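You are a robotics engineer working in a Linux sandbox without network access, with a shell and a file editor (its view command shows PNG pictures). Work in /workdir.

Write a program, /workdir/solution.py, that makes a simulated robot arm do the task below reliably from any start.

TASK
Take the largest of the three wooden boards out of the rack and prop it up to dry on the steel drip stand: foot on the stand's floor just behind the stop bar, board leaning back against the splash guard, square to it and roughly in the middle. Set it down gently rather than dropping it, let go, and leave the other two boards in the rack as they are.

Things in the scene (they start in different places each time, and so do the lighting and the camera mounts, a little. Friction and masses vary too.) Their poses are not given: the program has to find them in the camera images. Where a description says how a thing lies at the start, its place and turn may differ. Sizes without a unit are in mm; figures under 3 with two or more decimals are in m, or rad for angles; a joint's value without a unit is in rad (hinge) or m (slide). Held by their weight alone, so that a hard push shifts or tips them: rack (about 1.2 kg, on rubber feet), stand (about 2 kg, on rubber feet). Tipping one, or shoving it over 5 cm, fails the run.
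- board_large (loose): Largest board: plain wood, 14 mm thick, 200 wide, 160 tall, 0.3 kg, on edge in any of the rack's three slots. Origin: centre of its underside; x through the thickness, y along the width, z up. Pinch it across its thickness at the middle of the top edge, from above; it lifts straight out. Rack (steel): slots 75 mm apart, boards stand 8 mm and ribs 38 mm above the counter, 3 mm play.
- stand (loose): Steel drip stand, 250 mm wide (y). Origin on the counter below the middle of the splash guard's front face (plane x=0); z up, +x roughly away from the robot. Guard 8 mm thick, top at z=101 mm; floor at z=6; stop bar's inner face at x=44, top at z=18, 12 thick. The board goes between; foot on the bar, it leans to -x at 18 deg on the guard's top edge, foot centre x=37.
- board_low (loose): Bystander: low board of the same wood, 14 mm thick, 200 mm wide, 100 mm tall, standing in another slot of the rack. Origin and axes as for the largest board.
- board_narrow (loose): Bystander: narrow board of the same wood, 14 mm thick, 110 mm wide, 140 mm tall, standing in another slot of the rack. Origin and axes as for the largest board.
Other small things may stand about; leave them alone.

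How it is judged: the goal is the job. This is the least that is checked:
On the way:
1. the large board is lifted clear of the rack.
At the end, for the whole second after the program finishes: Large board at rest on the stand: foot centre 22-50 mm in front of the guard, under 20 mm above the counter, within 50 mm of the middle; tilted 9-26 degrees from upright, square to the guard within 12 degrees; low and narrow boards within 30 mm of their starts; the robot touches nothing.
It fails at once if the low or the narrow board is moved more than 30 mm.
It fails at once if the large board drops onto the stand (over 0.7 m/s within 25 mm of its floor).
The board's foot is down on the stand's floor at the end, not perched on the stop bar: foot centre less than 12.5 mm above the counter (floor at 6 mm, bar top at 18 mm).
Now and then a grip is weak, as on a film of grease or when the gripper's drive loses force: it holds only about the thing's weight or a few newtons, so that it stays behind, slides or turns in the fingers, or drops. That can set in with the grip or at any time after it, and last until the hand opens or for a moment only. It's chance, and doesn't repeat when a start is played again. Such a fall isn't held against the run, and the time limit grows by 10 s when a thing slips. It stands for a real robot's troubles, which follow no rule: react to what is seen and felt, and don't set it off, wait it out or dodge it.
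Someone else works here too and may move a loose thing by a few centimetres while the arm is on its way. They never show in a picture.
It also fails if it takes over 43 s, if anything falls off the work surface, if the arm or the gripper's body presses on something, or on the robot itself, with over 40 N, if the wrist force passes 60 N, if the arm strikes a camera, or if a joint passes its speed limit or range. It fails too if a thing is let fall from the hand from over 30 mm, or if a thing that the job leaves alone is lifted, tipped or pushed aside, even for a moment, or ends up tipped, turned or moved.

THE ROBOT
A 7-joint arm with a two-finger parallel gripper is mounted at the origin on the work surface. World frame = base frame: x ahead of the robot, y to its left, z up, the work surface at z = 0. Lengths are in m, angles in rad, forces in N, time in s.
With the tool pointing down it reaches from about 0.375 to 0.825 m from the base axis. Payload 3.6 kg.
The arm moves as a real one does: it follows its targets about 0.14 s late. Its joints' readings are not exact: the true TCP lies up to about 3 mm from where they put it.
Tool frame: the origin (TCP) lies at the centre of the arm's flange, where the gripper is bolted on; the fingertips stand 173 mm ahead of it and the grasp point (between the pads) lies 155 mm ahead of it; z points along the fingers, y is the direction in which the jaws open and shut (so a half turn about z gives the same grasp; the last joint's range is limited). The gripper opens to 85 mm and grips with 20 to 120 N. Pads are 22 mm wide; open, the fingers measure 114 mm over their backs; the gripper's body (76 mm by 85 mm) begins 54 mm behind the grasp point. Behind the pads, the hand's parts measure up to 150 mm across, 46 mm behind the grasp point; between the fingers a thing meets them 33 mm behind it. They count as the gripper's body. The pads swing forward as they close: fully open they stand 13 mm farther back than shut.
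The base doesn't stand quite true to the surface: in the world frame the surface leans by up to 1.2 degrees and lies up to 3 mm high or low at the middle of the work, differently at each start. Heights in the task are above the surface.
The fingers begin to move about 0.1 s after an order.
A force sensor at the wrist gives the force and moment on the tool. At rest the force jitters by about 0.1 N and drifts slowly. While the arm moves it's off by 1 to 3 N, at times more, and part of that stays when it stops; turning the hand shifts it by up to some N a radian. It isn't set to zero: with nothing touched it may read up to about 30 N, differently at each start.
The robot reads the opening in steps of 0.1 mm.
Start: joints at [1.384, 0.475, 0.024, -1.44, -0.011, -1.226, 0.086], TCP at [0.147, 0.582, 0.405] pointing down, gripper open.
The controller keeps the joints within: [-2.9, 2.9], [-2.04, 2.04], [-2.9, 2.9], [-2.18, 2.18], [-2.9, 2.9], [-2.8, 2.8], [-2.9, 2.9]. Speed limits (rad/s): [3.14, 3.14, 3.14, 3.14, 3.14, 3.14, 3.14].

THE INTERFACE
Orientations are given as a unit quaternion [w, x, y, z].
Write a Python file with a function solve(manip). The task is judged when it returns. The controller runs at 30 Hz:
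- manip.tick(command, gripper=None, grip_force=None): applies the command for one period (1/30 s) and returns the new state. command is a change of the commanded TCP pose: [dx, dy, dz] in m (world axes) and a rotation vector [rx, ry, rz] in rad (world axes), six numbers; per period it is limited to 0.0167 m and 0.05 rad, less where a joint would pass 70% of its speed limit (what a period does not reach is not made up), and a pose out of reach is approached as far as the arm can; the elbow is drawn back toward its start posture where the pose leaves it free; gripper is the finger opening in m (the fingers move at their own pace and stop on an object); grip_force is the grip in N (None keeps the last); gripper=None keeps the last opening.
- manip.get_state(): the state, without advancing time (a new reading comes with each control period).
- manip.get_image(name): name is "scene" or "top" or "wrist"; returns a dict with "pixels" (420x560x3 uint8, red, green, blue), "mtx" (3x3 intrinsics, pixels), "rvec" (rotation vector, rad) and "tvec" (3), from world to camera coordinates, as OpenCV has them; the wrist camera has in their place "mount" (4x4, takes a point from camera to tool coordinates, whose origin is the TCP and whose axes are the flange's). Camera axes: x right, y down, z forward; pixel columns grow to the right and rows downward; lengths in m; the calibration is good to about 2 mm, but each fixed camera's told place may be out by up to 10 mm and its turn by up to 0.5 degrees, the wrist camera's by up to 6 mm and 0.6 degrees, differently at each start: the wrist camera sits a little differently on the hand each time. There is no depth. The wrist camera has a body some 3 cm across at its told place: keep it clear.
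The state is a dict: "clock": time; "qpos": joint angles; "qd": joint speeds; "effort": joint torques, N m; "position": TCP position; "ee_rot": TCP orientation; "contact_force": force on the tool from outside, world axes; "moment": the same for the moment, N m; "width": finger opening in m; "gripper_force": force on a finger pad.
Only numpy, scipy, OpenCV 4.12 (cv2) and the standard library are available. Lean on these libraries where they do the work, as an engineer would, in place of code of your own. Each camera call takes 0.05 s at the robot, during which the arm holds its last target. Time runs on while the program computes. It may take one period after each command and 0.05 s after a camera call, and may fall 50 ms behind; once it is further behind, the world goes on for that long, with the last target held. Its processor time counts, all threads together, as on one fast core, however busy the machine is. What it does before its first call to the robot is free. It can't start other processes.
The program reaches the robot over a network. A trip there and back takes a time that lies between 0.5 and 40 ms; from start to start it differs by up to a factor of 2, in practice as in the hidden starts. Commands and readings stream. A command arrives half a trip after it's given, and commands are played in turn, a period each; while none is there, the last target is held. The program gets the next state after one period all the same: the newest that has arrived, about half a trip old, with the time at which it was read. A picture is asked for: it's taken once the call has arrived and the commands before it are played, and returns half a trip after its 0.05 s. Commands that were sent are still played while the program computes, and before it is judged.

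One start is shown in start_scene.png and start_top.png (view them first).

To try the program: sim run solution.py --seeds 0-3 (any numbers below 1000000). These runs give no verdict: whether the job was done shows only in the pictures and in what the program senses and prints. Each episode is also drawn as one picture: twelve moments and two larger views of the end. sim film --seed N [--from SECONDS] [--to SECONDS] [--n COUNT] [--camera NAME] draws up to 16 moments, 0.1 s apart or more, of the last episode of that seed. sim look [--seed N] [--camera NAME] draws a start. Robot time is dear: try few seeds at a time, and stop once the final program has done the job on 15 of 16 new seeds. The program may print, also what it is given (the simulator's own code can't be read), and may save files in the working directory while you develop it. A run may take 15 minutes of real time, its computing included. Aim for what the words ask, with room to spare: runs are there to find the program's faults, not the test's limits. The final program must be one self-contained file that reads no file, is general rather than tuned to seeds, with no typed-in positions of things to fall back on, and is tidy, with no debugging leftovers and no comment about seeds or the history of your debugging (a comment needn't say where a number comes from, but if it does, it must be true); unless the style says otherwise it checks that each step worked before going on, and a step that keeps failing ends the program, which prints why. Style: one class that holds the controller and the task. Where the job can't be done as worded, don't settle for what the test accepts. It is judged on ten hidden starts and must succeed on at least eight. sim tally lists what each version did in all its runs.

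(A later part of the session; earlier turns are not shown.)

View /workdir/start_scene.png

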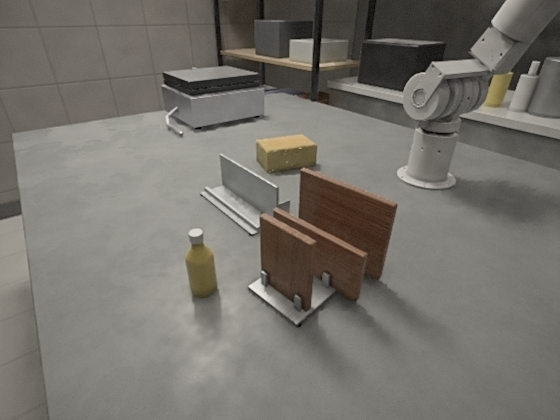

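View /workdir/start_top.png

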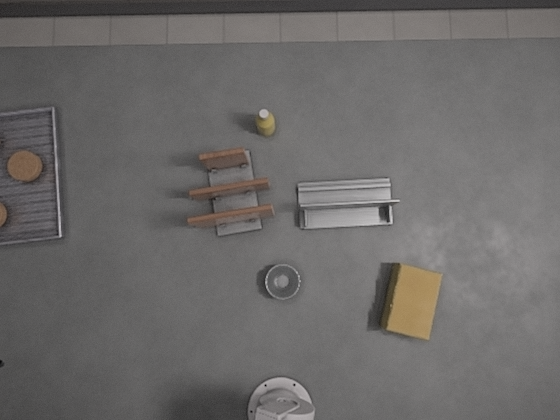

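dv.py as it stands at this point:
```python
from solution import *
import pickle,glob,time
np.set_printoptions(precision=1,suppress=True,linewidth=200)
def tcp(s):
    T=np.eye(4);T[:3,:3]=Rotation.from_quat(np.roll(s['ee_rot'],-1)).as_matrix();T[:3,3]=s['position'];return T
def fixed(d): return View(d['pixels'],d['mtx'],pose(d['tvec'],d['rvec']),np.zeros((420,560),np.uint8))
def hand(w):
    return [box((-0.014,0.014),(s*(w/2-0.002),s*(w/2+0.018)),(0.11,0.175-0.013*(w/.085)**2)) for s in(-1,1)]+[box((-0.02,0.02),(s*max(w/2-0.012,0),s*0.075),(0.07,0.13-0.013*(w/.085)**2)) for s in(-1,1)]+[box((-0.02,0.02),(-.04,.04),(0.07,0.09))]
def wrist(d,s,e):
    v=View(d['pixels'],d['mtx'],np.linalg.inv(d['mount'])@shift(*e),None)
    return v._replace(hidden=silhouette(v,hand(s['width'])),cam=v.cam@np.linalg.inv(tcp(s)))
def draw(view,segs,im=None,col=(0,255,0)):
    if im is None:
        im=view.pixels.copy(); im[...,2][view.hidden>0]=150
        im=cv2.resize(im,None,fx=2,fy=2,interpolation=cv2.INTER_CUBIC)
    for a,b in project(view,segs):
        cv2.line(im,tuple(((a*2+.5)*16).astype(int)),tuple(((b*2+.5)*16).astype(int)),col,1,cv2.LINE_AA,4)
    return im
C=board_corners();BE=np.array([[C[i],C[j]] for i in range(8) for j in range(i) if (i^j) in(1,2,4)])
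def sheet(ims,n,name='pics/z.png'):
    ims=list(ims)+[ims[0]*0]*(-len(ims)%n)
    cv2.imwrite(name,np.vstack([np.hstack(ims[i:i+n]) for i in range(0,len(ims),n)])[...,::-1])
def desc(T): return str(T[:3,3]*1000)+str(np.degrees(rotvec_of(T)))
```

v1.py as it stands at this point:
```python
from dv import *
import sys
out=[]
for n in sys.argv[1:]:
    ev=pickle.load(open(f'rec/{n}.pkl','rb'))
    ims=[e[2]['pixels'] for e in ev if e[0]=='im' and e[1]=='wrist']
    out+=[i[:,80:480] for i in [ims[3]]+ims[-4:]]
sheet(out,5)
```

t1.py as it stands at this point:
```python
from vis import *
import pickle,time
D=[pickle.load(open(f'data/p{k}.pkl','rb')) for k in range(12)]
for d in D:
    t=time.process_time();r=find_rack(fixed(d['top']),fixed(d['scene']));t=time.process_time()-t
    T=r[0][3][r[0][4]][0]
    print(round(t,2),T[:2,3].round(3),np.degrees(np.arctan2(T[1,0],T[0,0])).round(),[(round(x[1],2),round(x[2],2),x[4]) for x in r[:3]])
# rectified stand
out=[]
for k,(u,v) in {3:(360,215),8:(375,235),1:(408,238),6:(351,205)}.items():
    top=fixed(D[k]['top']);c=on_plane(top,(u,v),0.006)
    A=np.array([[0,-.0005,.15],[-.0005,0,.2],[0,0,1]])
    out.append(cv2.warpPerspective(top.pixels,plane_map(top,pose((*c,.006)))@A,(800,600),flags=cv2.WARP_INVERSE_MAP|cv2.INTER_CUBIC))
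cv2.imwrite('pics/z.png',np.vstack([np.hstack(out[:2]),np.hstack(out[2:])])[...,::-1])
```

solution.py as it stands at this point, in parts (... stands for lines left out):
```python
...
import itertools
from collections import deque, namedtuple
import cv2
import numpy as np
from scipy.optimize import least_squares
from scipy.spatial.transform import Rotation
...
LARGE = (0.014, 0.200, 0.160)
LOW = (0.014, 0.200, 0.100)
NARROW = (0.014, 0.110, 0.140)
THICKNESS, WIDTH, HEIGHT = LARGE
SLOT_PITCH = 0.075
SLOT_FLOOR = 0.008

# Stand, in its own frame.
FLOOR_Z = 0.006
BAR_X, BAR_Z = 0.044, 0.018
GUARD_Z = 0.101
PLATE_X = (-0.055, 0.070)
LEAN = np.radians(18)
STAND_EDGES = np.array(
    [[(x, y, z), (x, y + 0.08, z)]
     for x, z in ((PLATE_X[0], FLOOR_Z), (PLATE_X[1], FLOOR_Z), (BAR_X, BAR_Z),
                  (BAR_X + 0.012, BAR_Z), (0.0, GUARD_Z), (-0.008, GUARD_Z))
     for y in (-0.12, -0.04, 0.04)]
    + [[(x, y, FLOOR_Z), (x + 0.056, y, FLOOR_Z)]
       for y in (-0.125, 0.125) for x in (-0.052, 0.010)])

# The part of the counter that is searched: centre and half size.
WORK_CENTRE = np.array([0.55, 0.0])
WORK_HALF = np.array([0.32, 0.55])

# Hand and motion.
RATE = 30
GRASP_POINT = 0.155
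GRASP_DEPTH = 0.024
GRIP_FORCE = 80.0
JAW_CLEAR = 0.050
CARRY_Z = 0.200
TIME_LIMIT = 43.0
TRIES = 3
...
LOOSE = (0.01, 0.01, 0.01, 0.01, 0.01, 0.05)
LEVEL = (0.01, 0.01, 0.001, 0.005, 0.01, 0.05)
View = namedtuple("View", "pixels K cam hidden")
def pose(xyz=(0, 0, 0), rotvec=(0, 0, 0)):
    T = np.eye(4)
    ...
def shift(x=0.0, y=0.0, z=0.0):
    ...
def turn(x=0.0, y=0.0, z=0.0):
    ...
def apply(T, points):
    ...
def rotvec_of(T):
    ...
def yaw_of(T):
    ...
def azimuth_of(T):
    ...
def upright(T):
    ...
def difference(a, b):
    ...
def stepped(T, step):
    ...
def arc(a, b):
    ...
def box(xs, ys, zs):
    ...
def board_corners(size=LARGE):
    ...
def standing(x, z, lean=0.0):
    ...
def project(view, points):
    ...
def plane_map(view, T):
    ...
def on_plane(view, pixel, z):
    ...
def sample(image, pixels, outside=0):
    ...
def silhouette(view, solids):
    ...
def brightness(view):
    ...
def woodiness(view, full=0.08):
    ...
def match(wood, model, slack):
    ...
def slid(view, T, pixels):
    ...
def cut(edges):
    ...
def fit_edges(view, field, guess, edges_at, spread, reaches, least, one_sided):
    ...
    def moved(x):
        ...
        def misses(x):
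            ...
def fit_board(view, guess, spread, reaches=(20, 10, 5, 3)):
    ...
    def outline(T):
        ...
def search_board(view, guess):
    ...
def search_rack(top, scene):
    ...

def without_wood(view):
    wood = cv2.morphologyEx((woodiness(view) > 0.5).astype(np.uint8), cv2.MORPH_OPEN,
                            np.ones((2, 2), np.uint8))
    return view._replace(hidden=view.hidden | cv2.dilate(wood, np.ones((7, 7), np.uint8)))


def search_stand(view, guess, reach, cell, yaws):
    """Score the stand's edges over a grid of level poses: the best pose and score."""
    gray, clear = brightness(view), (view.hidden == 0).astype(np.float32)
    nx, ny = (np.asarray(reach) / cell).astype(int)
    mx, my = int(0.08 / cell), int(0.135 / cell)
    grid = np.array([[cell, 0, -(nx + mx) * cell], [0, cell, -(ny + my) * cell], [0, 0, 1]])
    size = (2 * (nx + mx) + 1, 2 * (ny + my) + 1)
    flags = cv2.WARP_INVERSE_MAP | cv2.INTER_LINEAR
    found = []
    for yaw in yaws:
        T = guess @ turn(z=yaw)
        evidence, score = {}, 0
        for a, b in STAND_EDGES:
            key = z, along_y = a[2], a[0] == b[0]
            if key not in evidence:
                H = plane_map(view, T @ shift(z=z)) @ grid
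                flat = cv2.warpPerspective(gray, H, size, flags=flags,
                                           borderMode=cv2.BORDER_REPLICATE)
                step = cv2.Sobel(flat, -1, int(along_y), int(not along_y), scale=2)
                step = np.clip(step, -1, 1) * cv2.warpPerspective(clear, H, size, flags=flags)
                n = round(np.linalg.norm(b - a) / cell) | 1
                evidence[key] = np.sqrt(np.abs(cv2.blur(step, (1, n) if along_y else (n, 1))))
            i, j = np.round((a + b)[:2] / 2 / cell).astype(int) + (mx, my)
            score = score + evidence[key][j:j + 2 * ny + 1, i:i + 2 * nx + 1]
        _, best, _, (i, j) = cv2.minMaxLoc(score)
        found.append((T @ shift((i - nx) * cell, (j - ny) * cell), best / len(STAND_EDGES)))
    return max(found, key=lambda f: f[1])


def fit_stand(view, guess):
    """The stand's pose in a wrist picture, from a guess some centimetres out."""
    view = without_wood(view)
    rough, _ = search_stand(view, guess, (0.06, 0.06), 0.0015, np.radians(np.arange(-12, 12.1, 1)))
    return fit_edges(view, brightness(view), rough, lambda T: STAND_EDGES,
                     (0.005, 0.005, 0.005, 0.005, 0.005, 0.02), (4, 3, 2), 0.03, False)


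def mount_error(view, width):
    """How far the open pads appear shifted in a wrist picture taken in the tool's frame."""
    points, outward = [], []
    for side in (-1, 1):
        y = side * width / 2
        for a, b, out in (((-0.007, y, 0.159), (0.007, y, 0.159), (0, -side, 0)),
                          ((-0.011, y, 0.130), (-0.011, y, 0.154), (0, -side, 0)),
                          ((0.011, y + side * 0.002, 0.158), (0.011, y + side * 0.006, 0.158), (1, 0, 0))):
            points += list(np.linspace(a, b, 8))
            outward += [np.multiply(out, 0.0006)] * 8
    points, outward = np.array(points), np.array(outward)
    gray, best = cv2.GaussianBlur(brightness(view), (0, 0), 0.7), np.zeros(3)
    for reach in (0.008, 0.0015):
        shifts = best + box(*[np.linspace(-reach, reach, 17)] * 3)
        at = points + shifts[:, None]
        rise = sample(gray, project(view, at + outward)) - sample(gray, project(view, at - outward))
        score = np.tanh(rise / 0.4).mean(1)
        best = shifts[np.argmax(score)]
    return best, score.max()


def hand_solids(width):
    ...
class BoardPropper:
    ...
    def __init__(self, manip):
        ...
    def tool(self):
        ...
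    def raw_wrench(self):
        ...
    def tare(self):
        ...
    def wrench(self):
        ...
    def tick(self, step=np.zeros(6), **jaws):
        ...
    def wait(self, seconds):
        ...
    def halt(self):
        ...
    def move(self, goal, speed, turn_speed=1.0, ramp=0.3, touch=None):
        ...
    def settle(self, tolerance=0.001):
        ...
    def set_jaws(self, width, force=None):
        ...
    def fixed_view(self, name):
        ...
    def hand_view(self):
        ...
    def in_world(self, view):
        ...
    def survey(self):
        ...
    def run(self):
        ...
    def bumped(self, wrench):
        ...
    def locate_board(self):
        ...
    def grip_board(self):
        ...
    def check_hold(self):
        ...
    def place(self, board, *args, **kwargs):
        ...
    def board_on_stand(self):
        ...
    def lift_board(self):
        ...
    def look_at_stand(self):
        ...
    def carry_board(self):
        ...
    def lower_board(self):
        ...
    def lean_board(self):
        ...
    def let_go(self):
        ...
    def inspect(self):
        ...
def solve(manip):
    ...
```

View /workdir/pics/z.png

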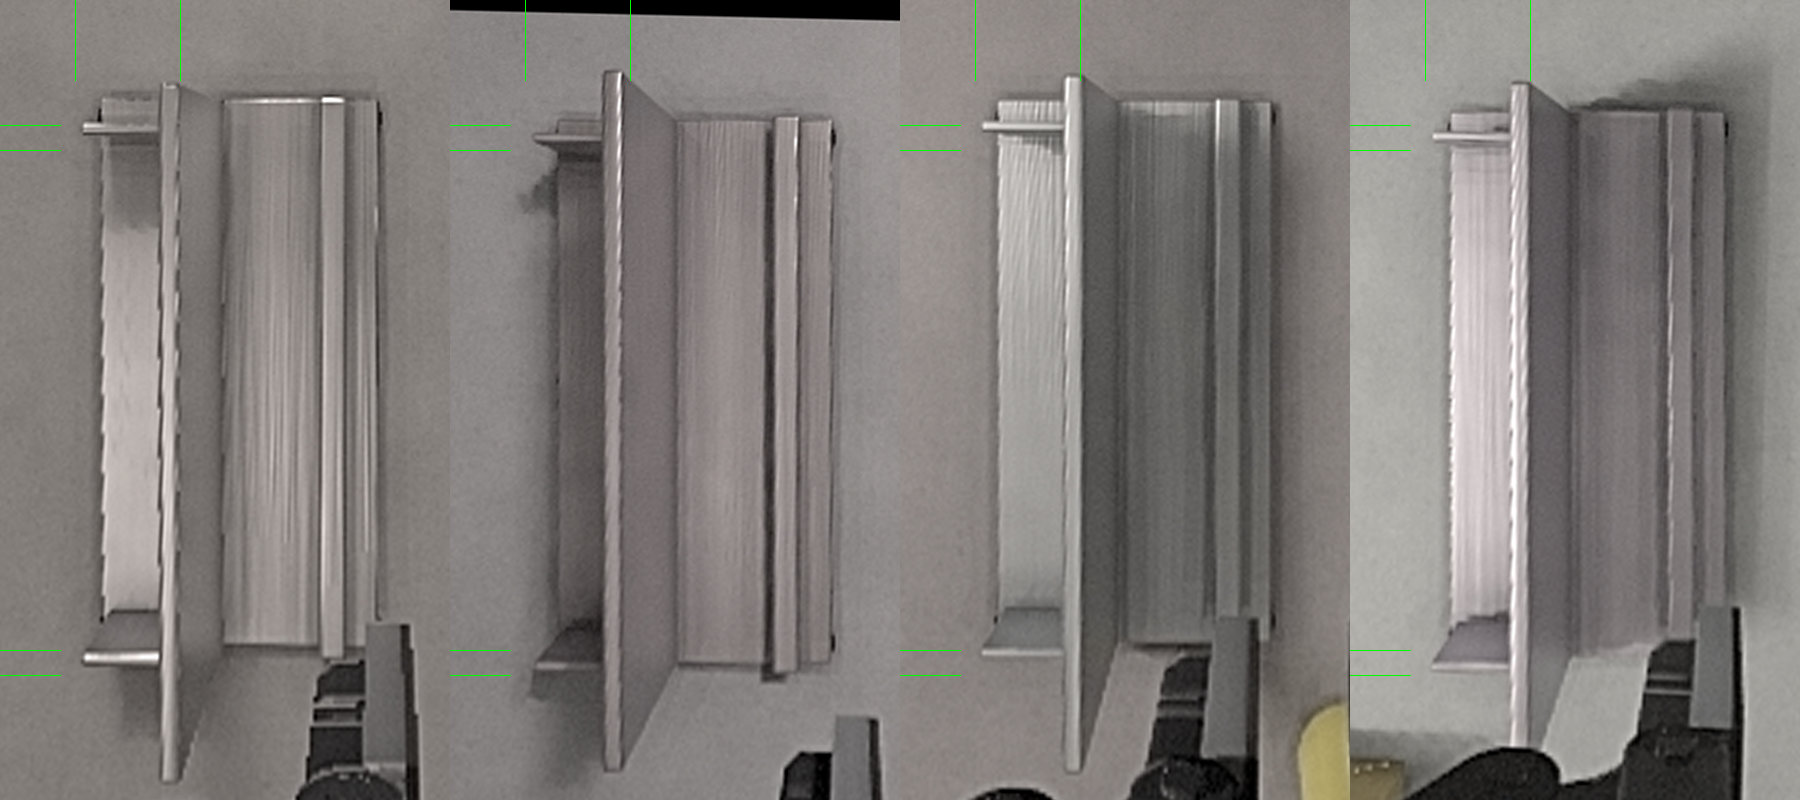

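```bash
cd /workdir; python3 - <<'E'
s=open('part1.py').read()
a=s.index("STAND_EDGES = np.array(");b=s.index("# The part of the counter")
s=s[:a]+'''STAND_EDGES = np.array(
    # Long edges of the plate, the bar and the guard, in three pieces each.
    [[(x, y, z), (x, y + 0.08, z)]
     for x, z in ((-0.055, FLOOR_Z), (0.070, FLOOR_Z), (BAR_X, BAR_Z), (BAR_X + 0.012, BAR_Z),
                  (0.0, FLOOR_Z), (0.0, GUARD_Z), (-0.008, GUARD_Z))
     for y in (-0.12, -0.04, 0.04)]
    # Ends of the plate and tops of the two gussets behind the guard.
    + [[(x, y, FLOOR_Z), (x + 0.032, y, FLOOR_Z)]
       for y in (-0.125, 0.125) for x in (-0.054, 0.002, 0.036)]
    + [[(-0.050, y, 0.048), (-0.022, y, 0.048)] for y in (-0.112, -0.108, 0.108, 0.112)])

'''+s[b:]
s=s.replace("PLATE_X = (-0.055, 0.070)\n","")
a=s.index("def search_stand");b=s.index("def mount_error")
s=s[:a]+'''def search_stand(view, guess, reach, cell, yaws):
    """Score the stand's edges over a grid of level poses: the best pose and score.

    The score is the mean contrast of the edges that aren't hidden, less a
    little where few of them are left.
    """
    layers = np.dstack([brightness(view), (view.hidden == 0).astype(np.float32)])
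    nx, ny = (np.asarray(reach) / cell).astype(int)
    mx, my = int(0.08 / cell), int(0.135 / cell)
    grid = np.array([[cell, 0, -(nx + mx) * cell], [0, cell, -(ny + my) * cell], [0, 0, 1]])
    size = (2 * (nx + mx) + 1, 2 * (ny + my) + 1)
    found = []
    for yaw in yaws:
        T = guess @ turn(z=yaw)
        maps, contrast, seen = {}, 0, 0
        for a, b in STAND_EDGES:
            key = z, along_y = a[2], a[0] == b[0]
            if key not in maps:
                gray, clear = cv2.split(cv2.warpPerspective(
                    layers, plane_map(view, T @ shift(z=z)) @ grid, size,
                    flags=cv2.WARP_INVERSE_MAP | cv2.INTER_LINEAR))
                clear = cv2.erode(clear, None)
                step = cv2.Sobel(gray, -1, int(along_y), int(not along_y), scale=SC)
                n = round(np.linalg.norm(b - a) / cell) | 1
                strip = (1, n) if along_y else (n, 1)
                step = np.abs(cv2.blur(np.clip(step, -1, 1) * clear, strip))
                maps[key] = step, cv2.blur(clear, strip)
            i, j = np.round((a + b)[:2] / 2 / cell).astype(int) + (mx, my)
            window = np.s_[j:j + 2 * ny + 1, i:i + 2 * nx + 1]
            contrast, seen = contrast + maps[key][0][window], seen + maps[key][1][window]
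        _, best, _, (i, j) = cv2.minMaxLoc(contrast / (seen + KK))
        found.append((T @ shift((i - nx) * cell, (j - ny) * cell), best))
    return max(found, key=lambda f: f[1])

SC=1.5;KK=5
def fit_stand(view, guess):
    """The stand's pose in a wrist picture, from a guess some centimetres out."""
    view = without_wood(view)
    rough, _ = search_stand(view, guess, (0.06, 0.06), 0.002, np.radians(np.arange(-12, 12.1, 1)))
    return fit_edges(view, brightness(view), rough, lambda T: STAND_EDGES,
                     (0.005, 0.005, 0.005, 0.005, 0.005, 0.02), (4, 3, 2), 0.05, False)


'''+s[b:]
open('part1.py','w').write(s)
E
cat part1.py part2.py > solution.py
cat >> dv.py <<'E'
def load(n):
    ev=pickle.load(open(f'rec/{n}.pkl','rb'));e=None;out=[]
    for i,x in enumerate(ev):
        if x[0]=='im' and x[1]=='wrist':
            s=next(y[1] for y in ev[i:] if y[0]=='st');w=x[2]
            if e is None: e,_=mount_error(View(w['pixels'],w['mtx'],np.linalg.inv(w['mount']),None),s['width'])
            out.append((wrist(w,s,e),s))
    return ev,out
E
cat > t5.py <<'E'
from dv import *
import solution
cases=[]
for f in sorted(glob.glob('d2/*')):
    L=pickle.load(open(f,'rb'));_,s,I=L['im'][0];w=I['wrist']
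    e,sc=mount_error(View(w['pixels'],w['mtx'],np.linalg.inv(w['mount']),None),s['width'])
    for tag,s,I in L['im'][3:]: cases.append((wrist(I['wrist'],s,e),L['S']))
for n,S in (('cb39a',pose((.5575,.217,0),(0,0,-.044))),('4e01c',pose((.444,-.339,-.006),(0,0,-.262))),('cba1d',pose((.421,.278,-.006),(0,0,-.2)))):
    ev,V=load(n);cases+=[(v,S) for v,_ in V[-3:-1]]
out=[]
for v,S in cases:
    v=without_wood(v);r=''
    for SC in (0.7,1.5,3):
        solution.SC=SC
        T,s=search_stand(v,S,(.06,.06),.002,np.radians(np.arange(-12,12.1,1)))
        alt=max(search_stand(v,T@shift(x=d),(.025,.05),.002,np.radians(np.arange(-8,8.1,1)))[1] for d in(-.031,.031))
        r+=' | %s %.2f %.2f'%((T[:2,3]*1000).round(),s,alt)
    solution.SC=1.5;t=time.process_time()
    T,a=fit_stand(v,S);print(r,desc(T),round(a,2),round(time.process_time()-t,2));out.append(draw(v,apply(T,STAND_EDGES))[:700,300:700])
sheet(out[4:],5)
for k in range(12):
    d=pickle.load(open(f'data/p{k}.pkl','rb'));top=without_wood(fixed(d['top']));t=time.process_time()
    T,s=search_stand(top,shift(*WORK_CENTRE),WORK_HALF-(0,.1),.003,np.radians(np.arange(-40,41,2.5)));t=time.process_time()-t
    h=top.hidden.copy();u,v=project(top,T[:3,3]).astype(int);h[v-35:v+35,u-65:u+65]=1
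    print(desc(T),round(s,2),round(search_stand(top._replace(hidden=h),shift(*WORK_CENTRE),WORK_HALF-(0,.1),.003,np.radians(np.arange(-40,41,2.5)))[1],2),round(t,2))
E
python3 t5.py
```

View /workdir/pics/z.png

```text
 | [ 446. -341.] 0.50 0.34 | [ 446. -341.] 0.69 0.52 | [ 447. -337.] 0.78 0.66 [ 442.6 -339.2   -8.4][ -0.1  -0.3 -14.9] 0.92 0.15
 | [ 444. -342.] 0.48 0.33 | [ 444. -342.] 0.64 0.45 | [ 445. -338.] 0.71 0.56 [ 442.3 -339.9   -6.4][  0.1   0.6 -14.9] 0.99 0.17
 | [425. 280.] 0.43 0.35 | [425. 280.] 0.62 0.53 | [425. 280.] 0.69 0.62 [420.9 278.1  -6.6][ -0.1  -0.5 -11.3] 0.98 0.16
 | [418. 273.] 0.45 0.35 | [418. 277.] 0.60 0.45 | [418. 277.] 0.69 0.59 [421.  277.8  -2. ][ -0.2  -0.2 -11.7] 0.85 0.14
 | [559. 219.] 0.52 0.30 | [559. 219.] 0.66 0.48 | [561. 221.] 0.72 0.60 [557.1 216.9  -2.3][-0.5  1.1 -2.7] 0.98 0.12
 | [559. 219.] 0.54 0.31 | [559. 219.] 0.73 0.45 | [559. 223.] 0.76 0.55 [557.4 217.6  -1.4][ 0.   1.2 -2.6] 0.97 0.14
 | [ 481. -152.] 0.56 0.30 | [ 483. -153.] 0.67 0.46 | [ 483. -153.] 0.75 0.56 [ 480.7 -152.9    3.4][ -0.5   1.  -10.5] 1.0 0.14
 | [ 483. -153.] 0.53 0.34 | [ 483. -153.] 0.70 0.51 | [ 483. -153.] 0.75 0.65 [ 481.1 -152.5    3.5][ -0.1   1.1 -10.4] 0.94 0.14
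 | [559. 217.] 0.40 0.29 | [559. 215.] 0.52 0.40 | [557. 215.] 0.58 0.57 [557.6 216.2   0.3][-0.2  1.1 -2.5] 0.96 0.14
 | [558. 217.] 0.53 0.29 | [558. 217.] 0.62 0.43 | [558. 221.] 0.65 0.53 [557.6 217.1  -1.1][-0.   1.2 -2.6] 0.97 0.14
 | [ 446. -338.] 0.54 0.45 | [ 442. -338.] 0.67 0.54 | [ 442. -338.] 0.73 0.66 [ 445.2 -337.9   -5.8][ -0.1  -0.3 -14.5] 0.98 0.14
 | [ 458. -349.] 0.45 0.31 | [ 458. -349.] 0.59 0.44 | [ 458. -349.] 0.65 0.51 [ 457.3 -347.7  -12.9][  0.5   0.4 -15. ] 0.96 0.14
 | [421. 278.] 0.47 0.33 | [421. 278.] 0.65 0.46 | [421. 278.] 0.72 0.56 [421.  277.9  -7.3][  0.3  -0.2 -11.4] 0.99 0.14
 | [419. 278.] 0.35 0.29 | [419. 278.] 0.55 0.43 | [419. 280.] 0.60 0.53 [419.7 279.9 -16.4][ -0.1   0.1 -11.1] 0.89 0.13
[550.8 225.2   0. ][ 0.   0.  -2.5] 0.63 0.23 0.64
[ 442.5 -331.5    0. ][  0.   0. -15.] 0.67 0.33 0.63
[426.9 248.5   0. ][  0.    0.  -12.5] 0.71 0.27 0.62
[ 518.5 -243.2    0. ][0.  0.  7.5] 0.69 0.25 0.59
[624.3 219.2   0. ][  0.   0. -15.] 0.64 0.22 0.59
[ 479.5 -138.     0. ][  0.    0.  -12.5] 0.65 0.31 0.67
[ 557.5 -223.5    0. ][ 0.  0. -5.] 0.63 0.23 0.55
[511.  148.1   0. ][ 0.   0.  12.5] 0.64 0.28 0.54
[ 461.6 -287.4    0. ][ 0.  0. -5.] 0.74 0.25 0.56
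[505.1 202.3   0. ][ 0.  0. 15.] 0.68 0.3 0.6
[ 440.2 -322.4    0. ][ 0.   0.  12.5] 0.69 0.22 0.66
[ 475.3 -253.8    0. ][  0.    0.  -12.5] 0.69 0.23 0.63
```

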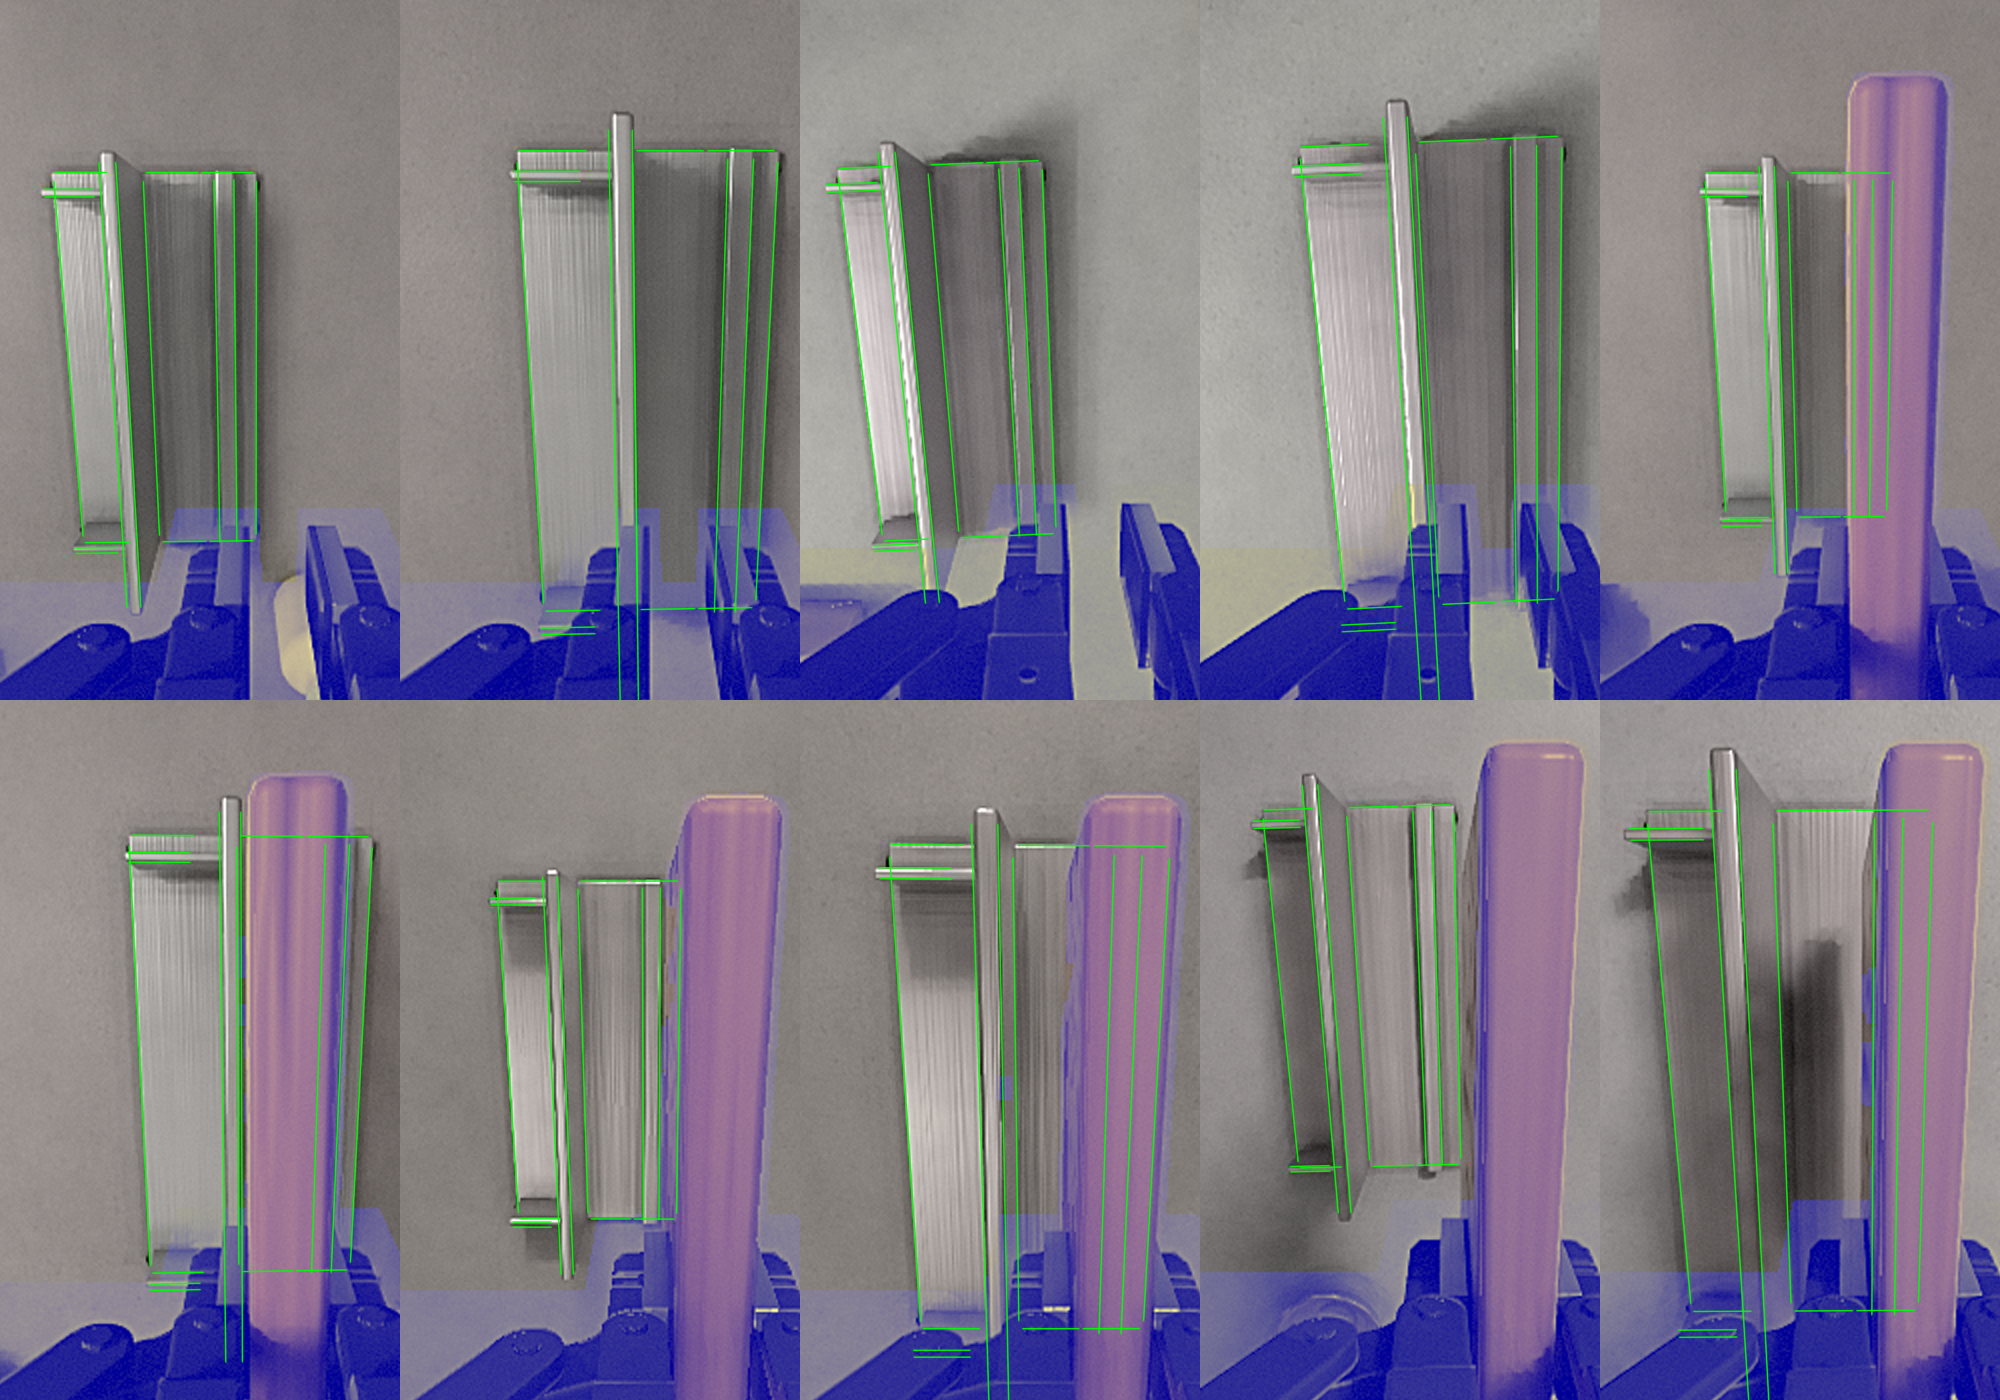

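```bash
cd /workdir; sed -i 's/scale=SC)/scale=1.0)/; s/seen + KK/seen + 5/; s/^SC=1.5;KK=5$//; s/, scale=1.0)/)/' part1.py; cat part1.py part2.py > solution.py
cat > t6.py <<'E'
from dv import *
G=shift(z=GRASP_POINT - GRASP_DEPTH)@turn(z=np.pi/2)@turn(x=np.pi)
out=[]
for n in ('cb39a','4e01c','cba1d'):
    ev,V=load(n);H=np.linalg.inv(G)
    V=[v._replace(cam=v.cam@tcp(s)) for v,s in V[3:-1]]
    ref,a=fit_board(V[0],H,(0.001,0.005,0.001,0.005,0.005,0.01));print('ref',desc(G@ref),a)
    for v in V:
        T,a=fit_board(v,ref,(0,0.005,0.015,0.1,0,0));print('  ',desc(np.linalg.inv(ref)@T),round(a,2))
        im=draw(v._replace(pixels=np.dstack([(woodiness(v,.13)*255).astype(np.uint8)]*3)),apply(T,BE));out.append(im[:,450:750])
sheet(out[:14],7)
E
python3 t6.py
```

View /workdir/pics/z.png

```text
ref [-0.1 -0.2 -0.4][-0.1  0.2  0. ] 0.9629629629629629
   [0.  0.1 1. ][-0.7 -0.   0. ] 1.0
   [0.  0.2 2. ][-1.3 -0.  -0. ] 1.0
   [ 0.  -0.   2.5][-0.9 -0.  -0. ] 1.0
   [ 0.  -0.3  3.8][-1.1 -0.   0. ] 1.0
   [ 0.  -0.1  0. ][ 0.4 -0.   0. ] 0.96
ref [0.3 0.1 0.1][ 0.  -2.7 -0. ] 1.0
   [-0.   0.  -8.2][ 6.1  0.  -0. ] 0.96
   [-0.   0.  -9.7][ 4.1  0.  -0. ] 0.95
   [ -0.   1. -18.][10.5  0.  -0. ] 0.96
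   [-0.  -0.3 -6.6][ 3.4  0.  -0. ] 0.96
   [-0.  -0.1 -8.4][ 4.  0. -0.] 1.0
ref [-0.   0.3 -0.3][-0.1 -2.6 -0.2] 1.0
   [0.  0.1 2.1][-1.5 -0.  -0. ] 1.0
   [0.  0.2 1.7][-1.5 -0.  -0. ] 1.0
   [ 0.  -0.1  1.4][-0.6  0.   0. ] 1.0
   [0.  0.1 4.6][-2.9  0.   0. ] 1.0
   [0. 0. 3.][-2.2 -0.  -0. ] 1.0
```

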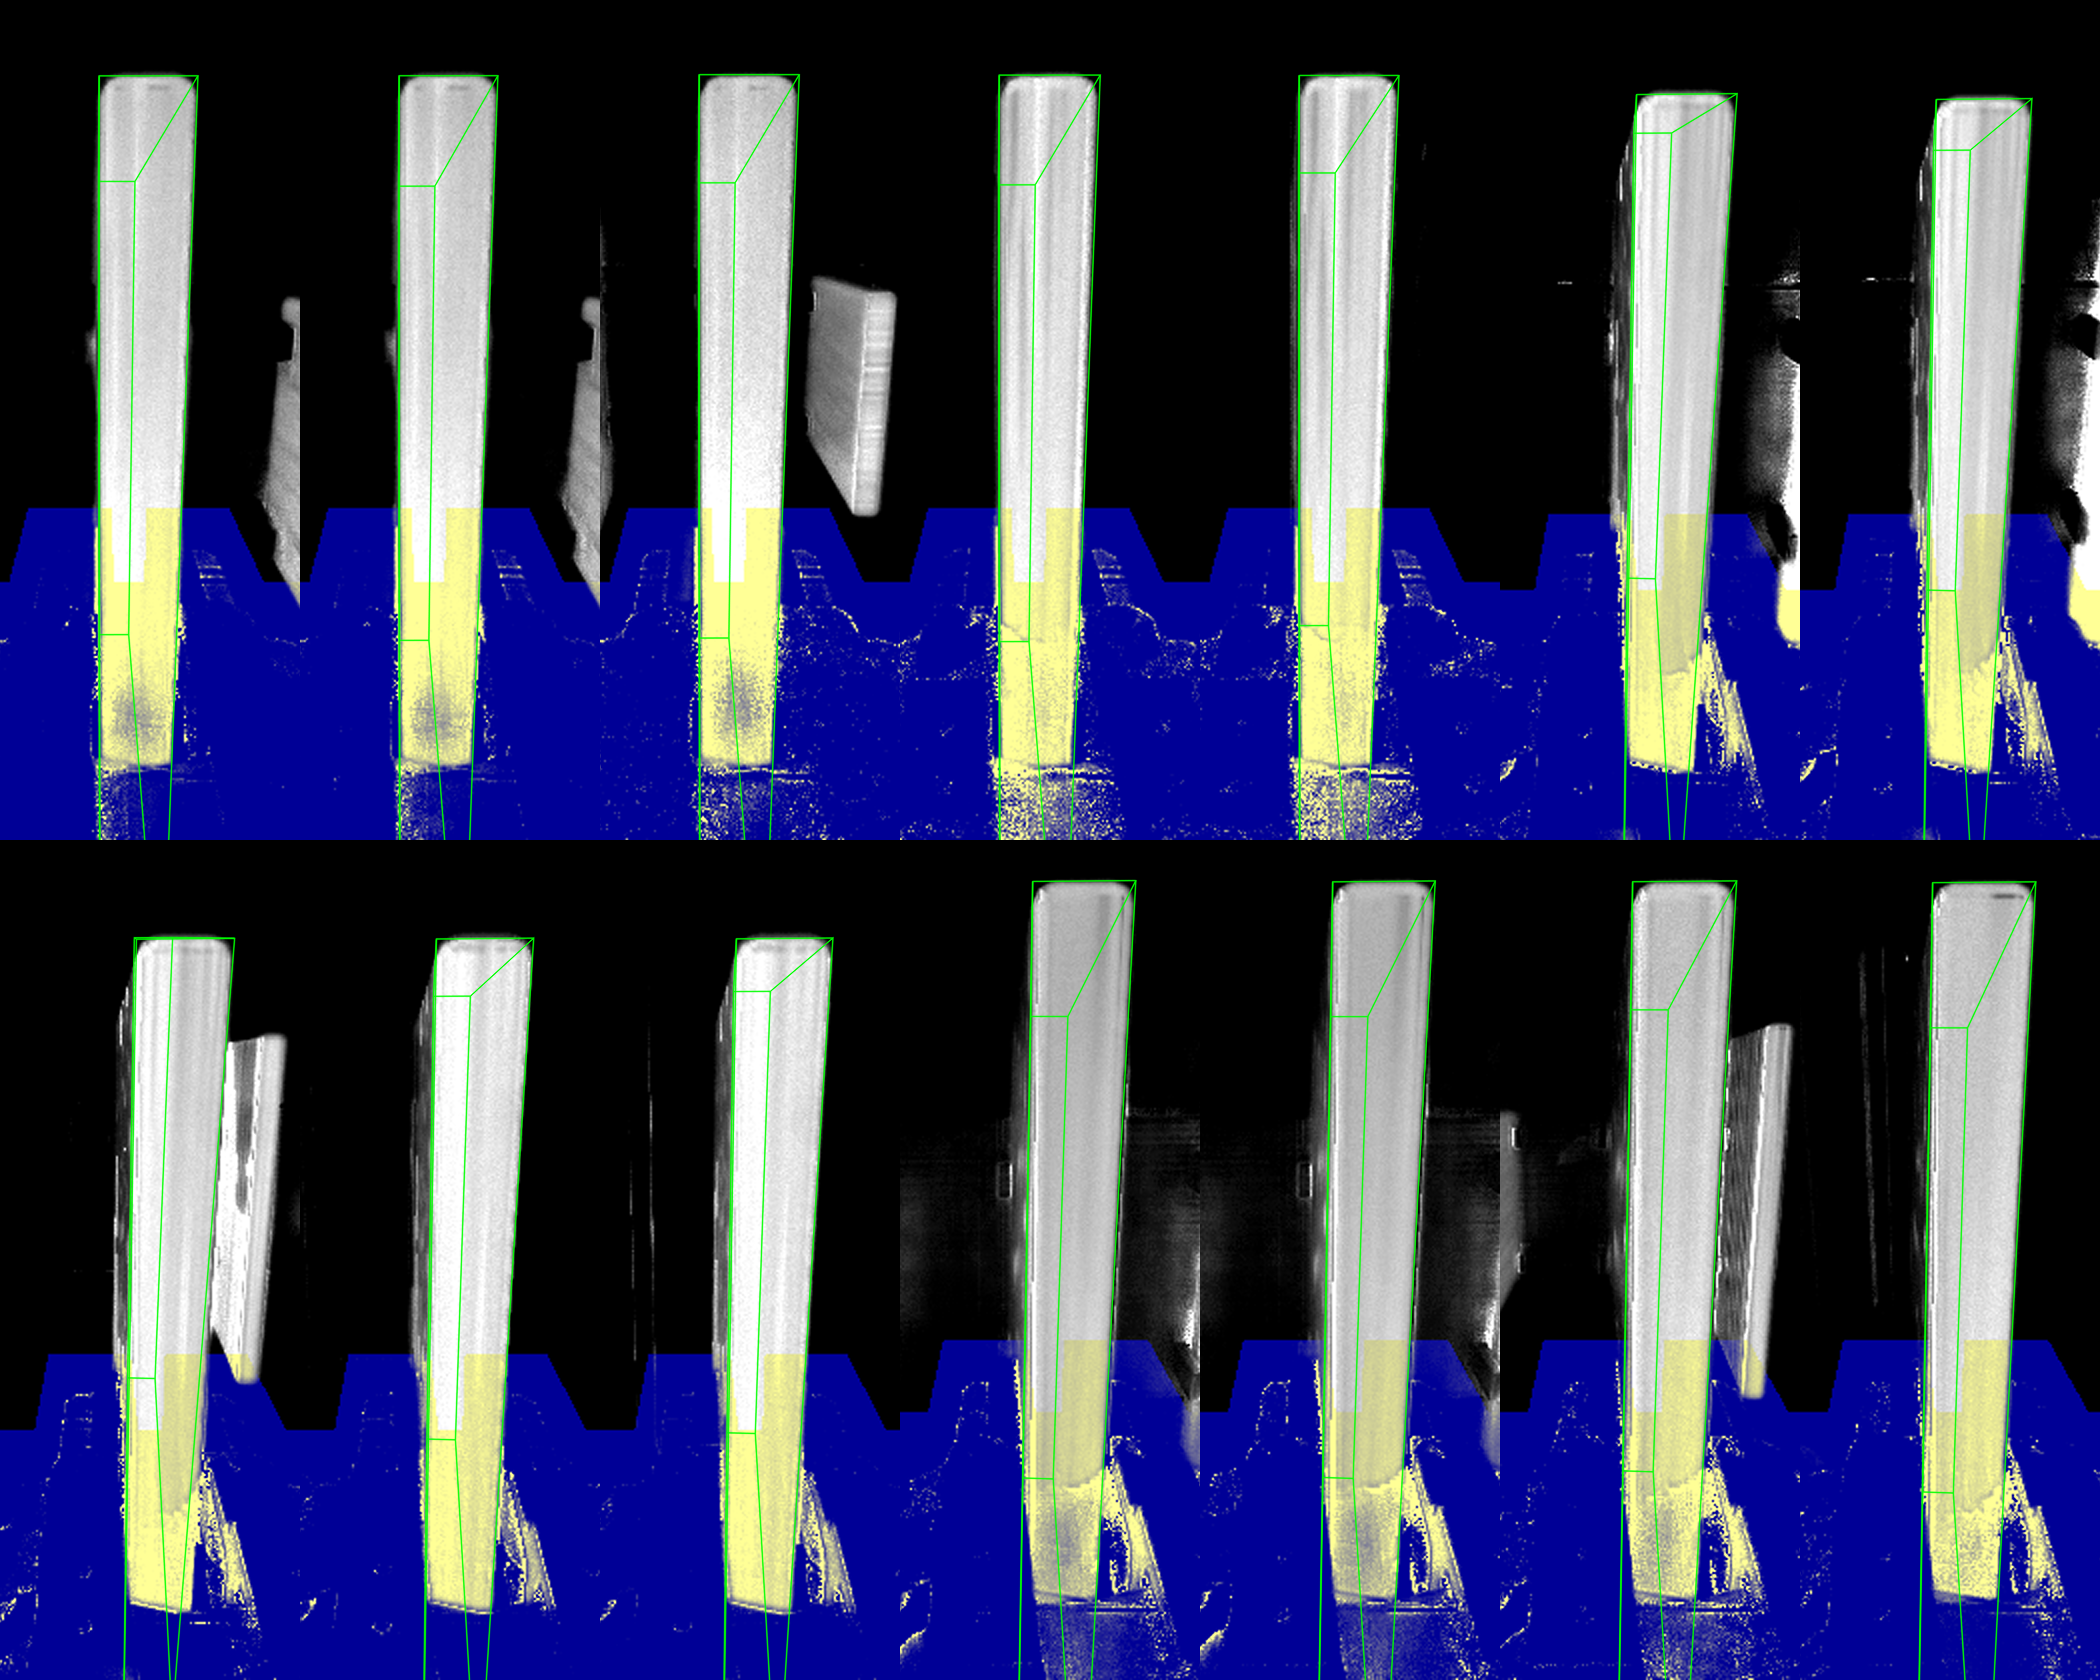

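```bash
cd /workdir; cat > t6.py <<'E'
from dv import *
G=shift(z=GRASP_POINT - GRASP_DEPTH)@turn(z=np.pi/2)@turn(x=np.pi)
out=[]
def fit_top(view,guess,spread,reaches=(20,10,5,3)):
    corners=board_corners((THICKNESS,WIDTH,0))[::2]-(0,0,0.002)
    def outline(T):
        pixels = project(view, apply(T, corners)).astype(np.float32)
        ring = corners[cv2.convexHull(pixels, returnPoints=False).ravel()]
        return np.stack([ring, np.roll(ring, -1, axis=0)], axis=1)
    p=view.pixels.astype(np.float32);f=(p[...,0]-p[...,2])/60
    return fit_edges(view,f,guess,outline,spread,reaches,0.08,True)
for n in ('cb39a','4e01c','cba1d'):
    ev,V=load(n);H=np.linalg.inv(G)
    V=[v._replace(cam=v.cam@tcp(s)) for v,s in V[3:-1]]
    V=[v._replace(hidden=silhouette(v,[box((-.03,.03),(-.04,.04),(.07,.10))])) for v in V]
    ref,a=fit_top(V[0],H,(0.001,0.005,0.003,0.01,0,0.01));print('ref',desc(G@ref),a)
    for v in V:
        T,a=fit_top(v,ref,(0.0003,0.005,0.015,0.05,0,0));print('  ',desc(np.linalg.inv(ref)@T),round(a,2))
        p=v.pixels.astype(np.float32);f=np.clip((p[...,0]-p[...,2])*3,0,255)
        im=draw(v._replace(pixels=np.dstack([f.astype(np.uint8)]*3)),apply(T,BE));out.append(im[:,450:750])
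sheet(out[:14],7)
E
python3 t6.py
```

View /workdir/pics/z.png

```text
ref [-0.1 -0.1  1.3][-0.   0.   0.1] 1.0
   [-0.  -0.1  1.2][-0.3 -0.  -0. ] 1.0
   [-0.1 -0.2  1.7][-0.5 -0.   0. ] 1.0
   [-0.  -0.3  0.7][ 0.1 -0.   0. ] 1.0
   [-0.1 -0.2 -2. ][1.6 0.  0. ] 1.0
   [-0.  -0.1 -0.3][ 0.2 -0.   0. ] 1.0
ref [0.4 0.5 0.5][ 0.2  0.  -0.2] 1.0
   [ 0.   0.1 -0.3][0.1 0.  0. ] 1.0
   [ 0.  -0.2 -3. ][ 0.4 -0.   0. ] 1.0
   [ 0.1 -0.  -2.7][ 0. -0.  0.] 1.0
   [-0.  -0.2 -3.3][ 0.5 -0.   0. ] 1.0
   [-0.   0.1 -3.3][-0. -0.  0.] 1.0
ref [ 0.7  1.  -0.5][-0.6  0.  -0. ] 1.0
   [0.  0.2 0.6][-0.8  0.  -0. ] 1.0
   [0.  0.1 0.3][-0.5 -0.  -0. ] 1.0
   [ 0.  -0.2  2. ][-0.8  0.  -0. ] 1.0
   [ 0.2 -0.1  1.6][-0.7 -0.   0. ] 1.0
   [ 0.2 -0.1  1. ][-0.6  0.  -0. ] 1.0
```

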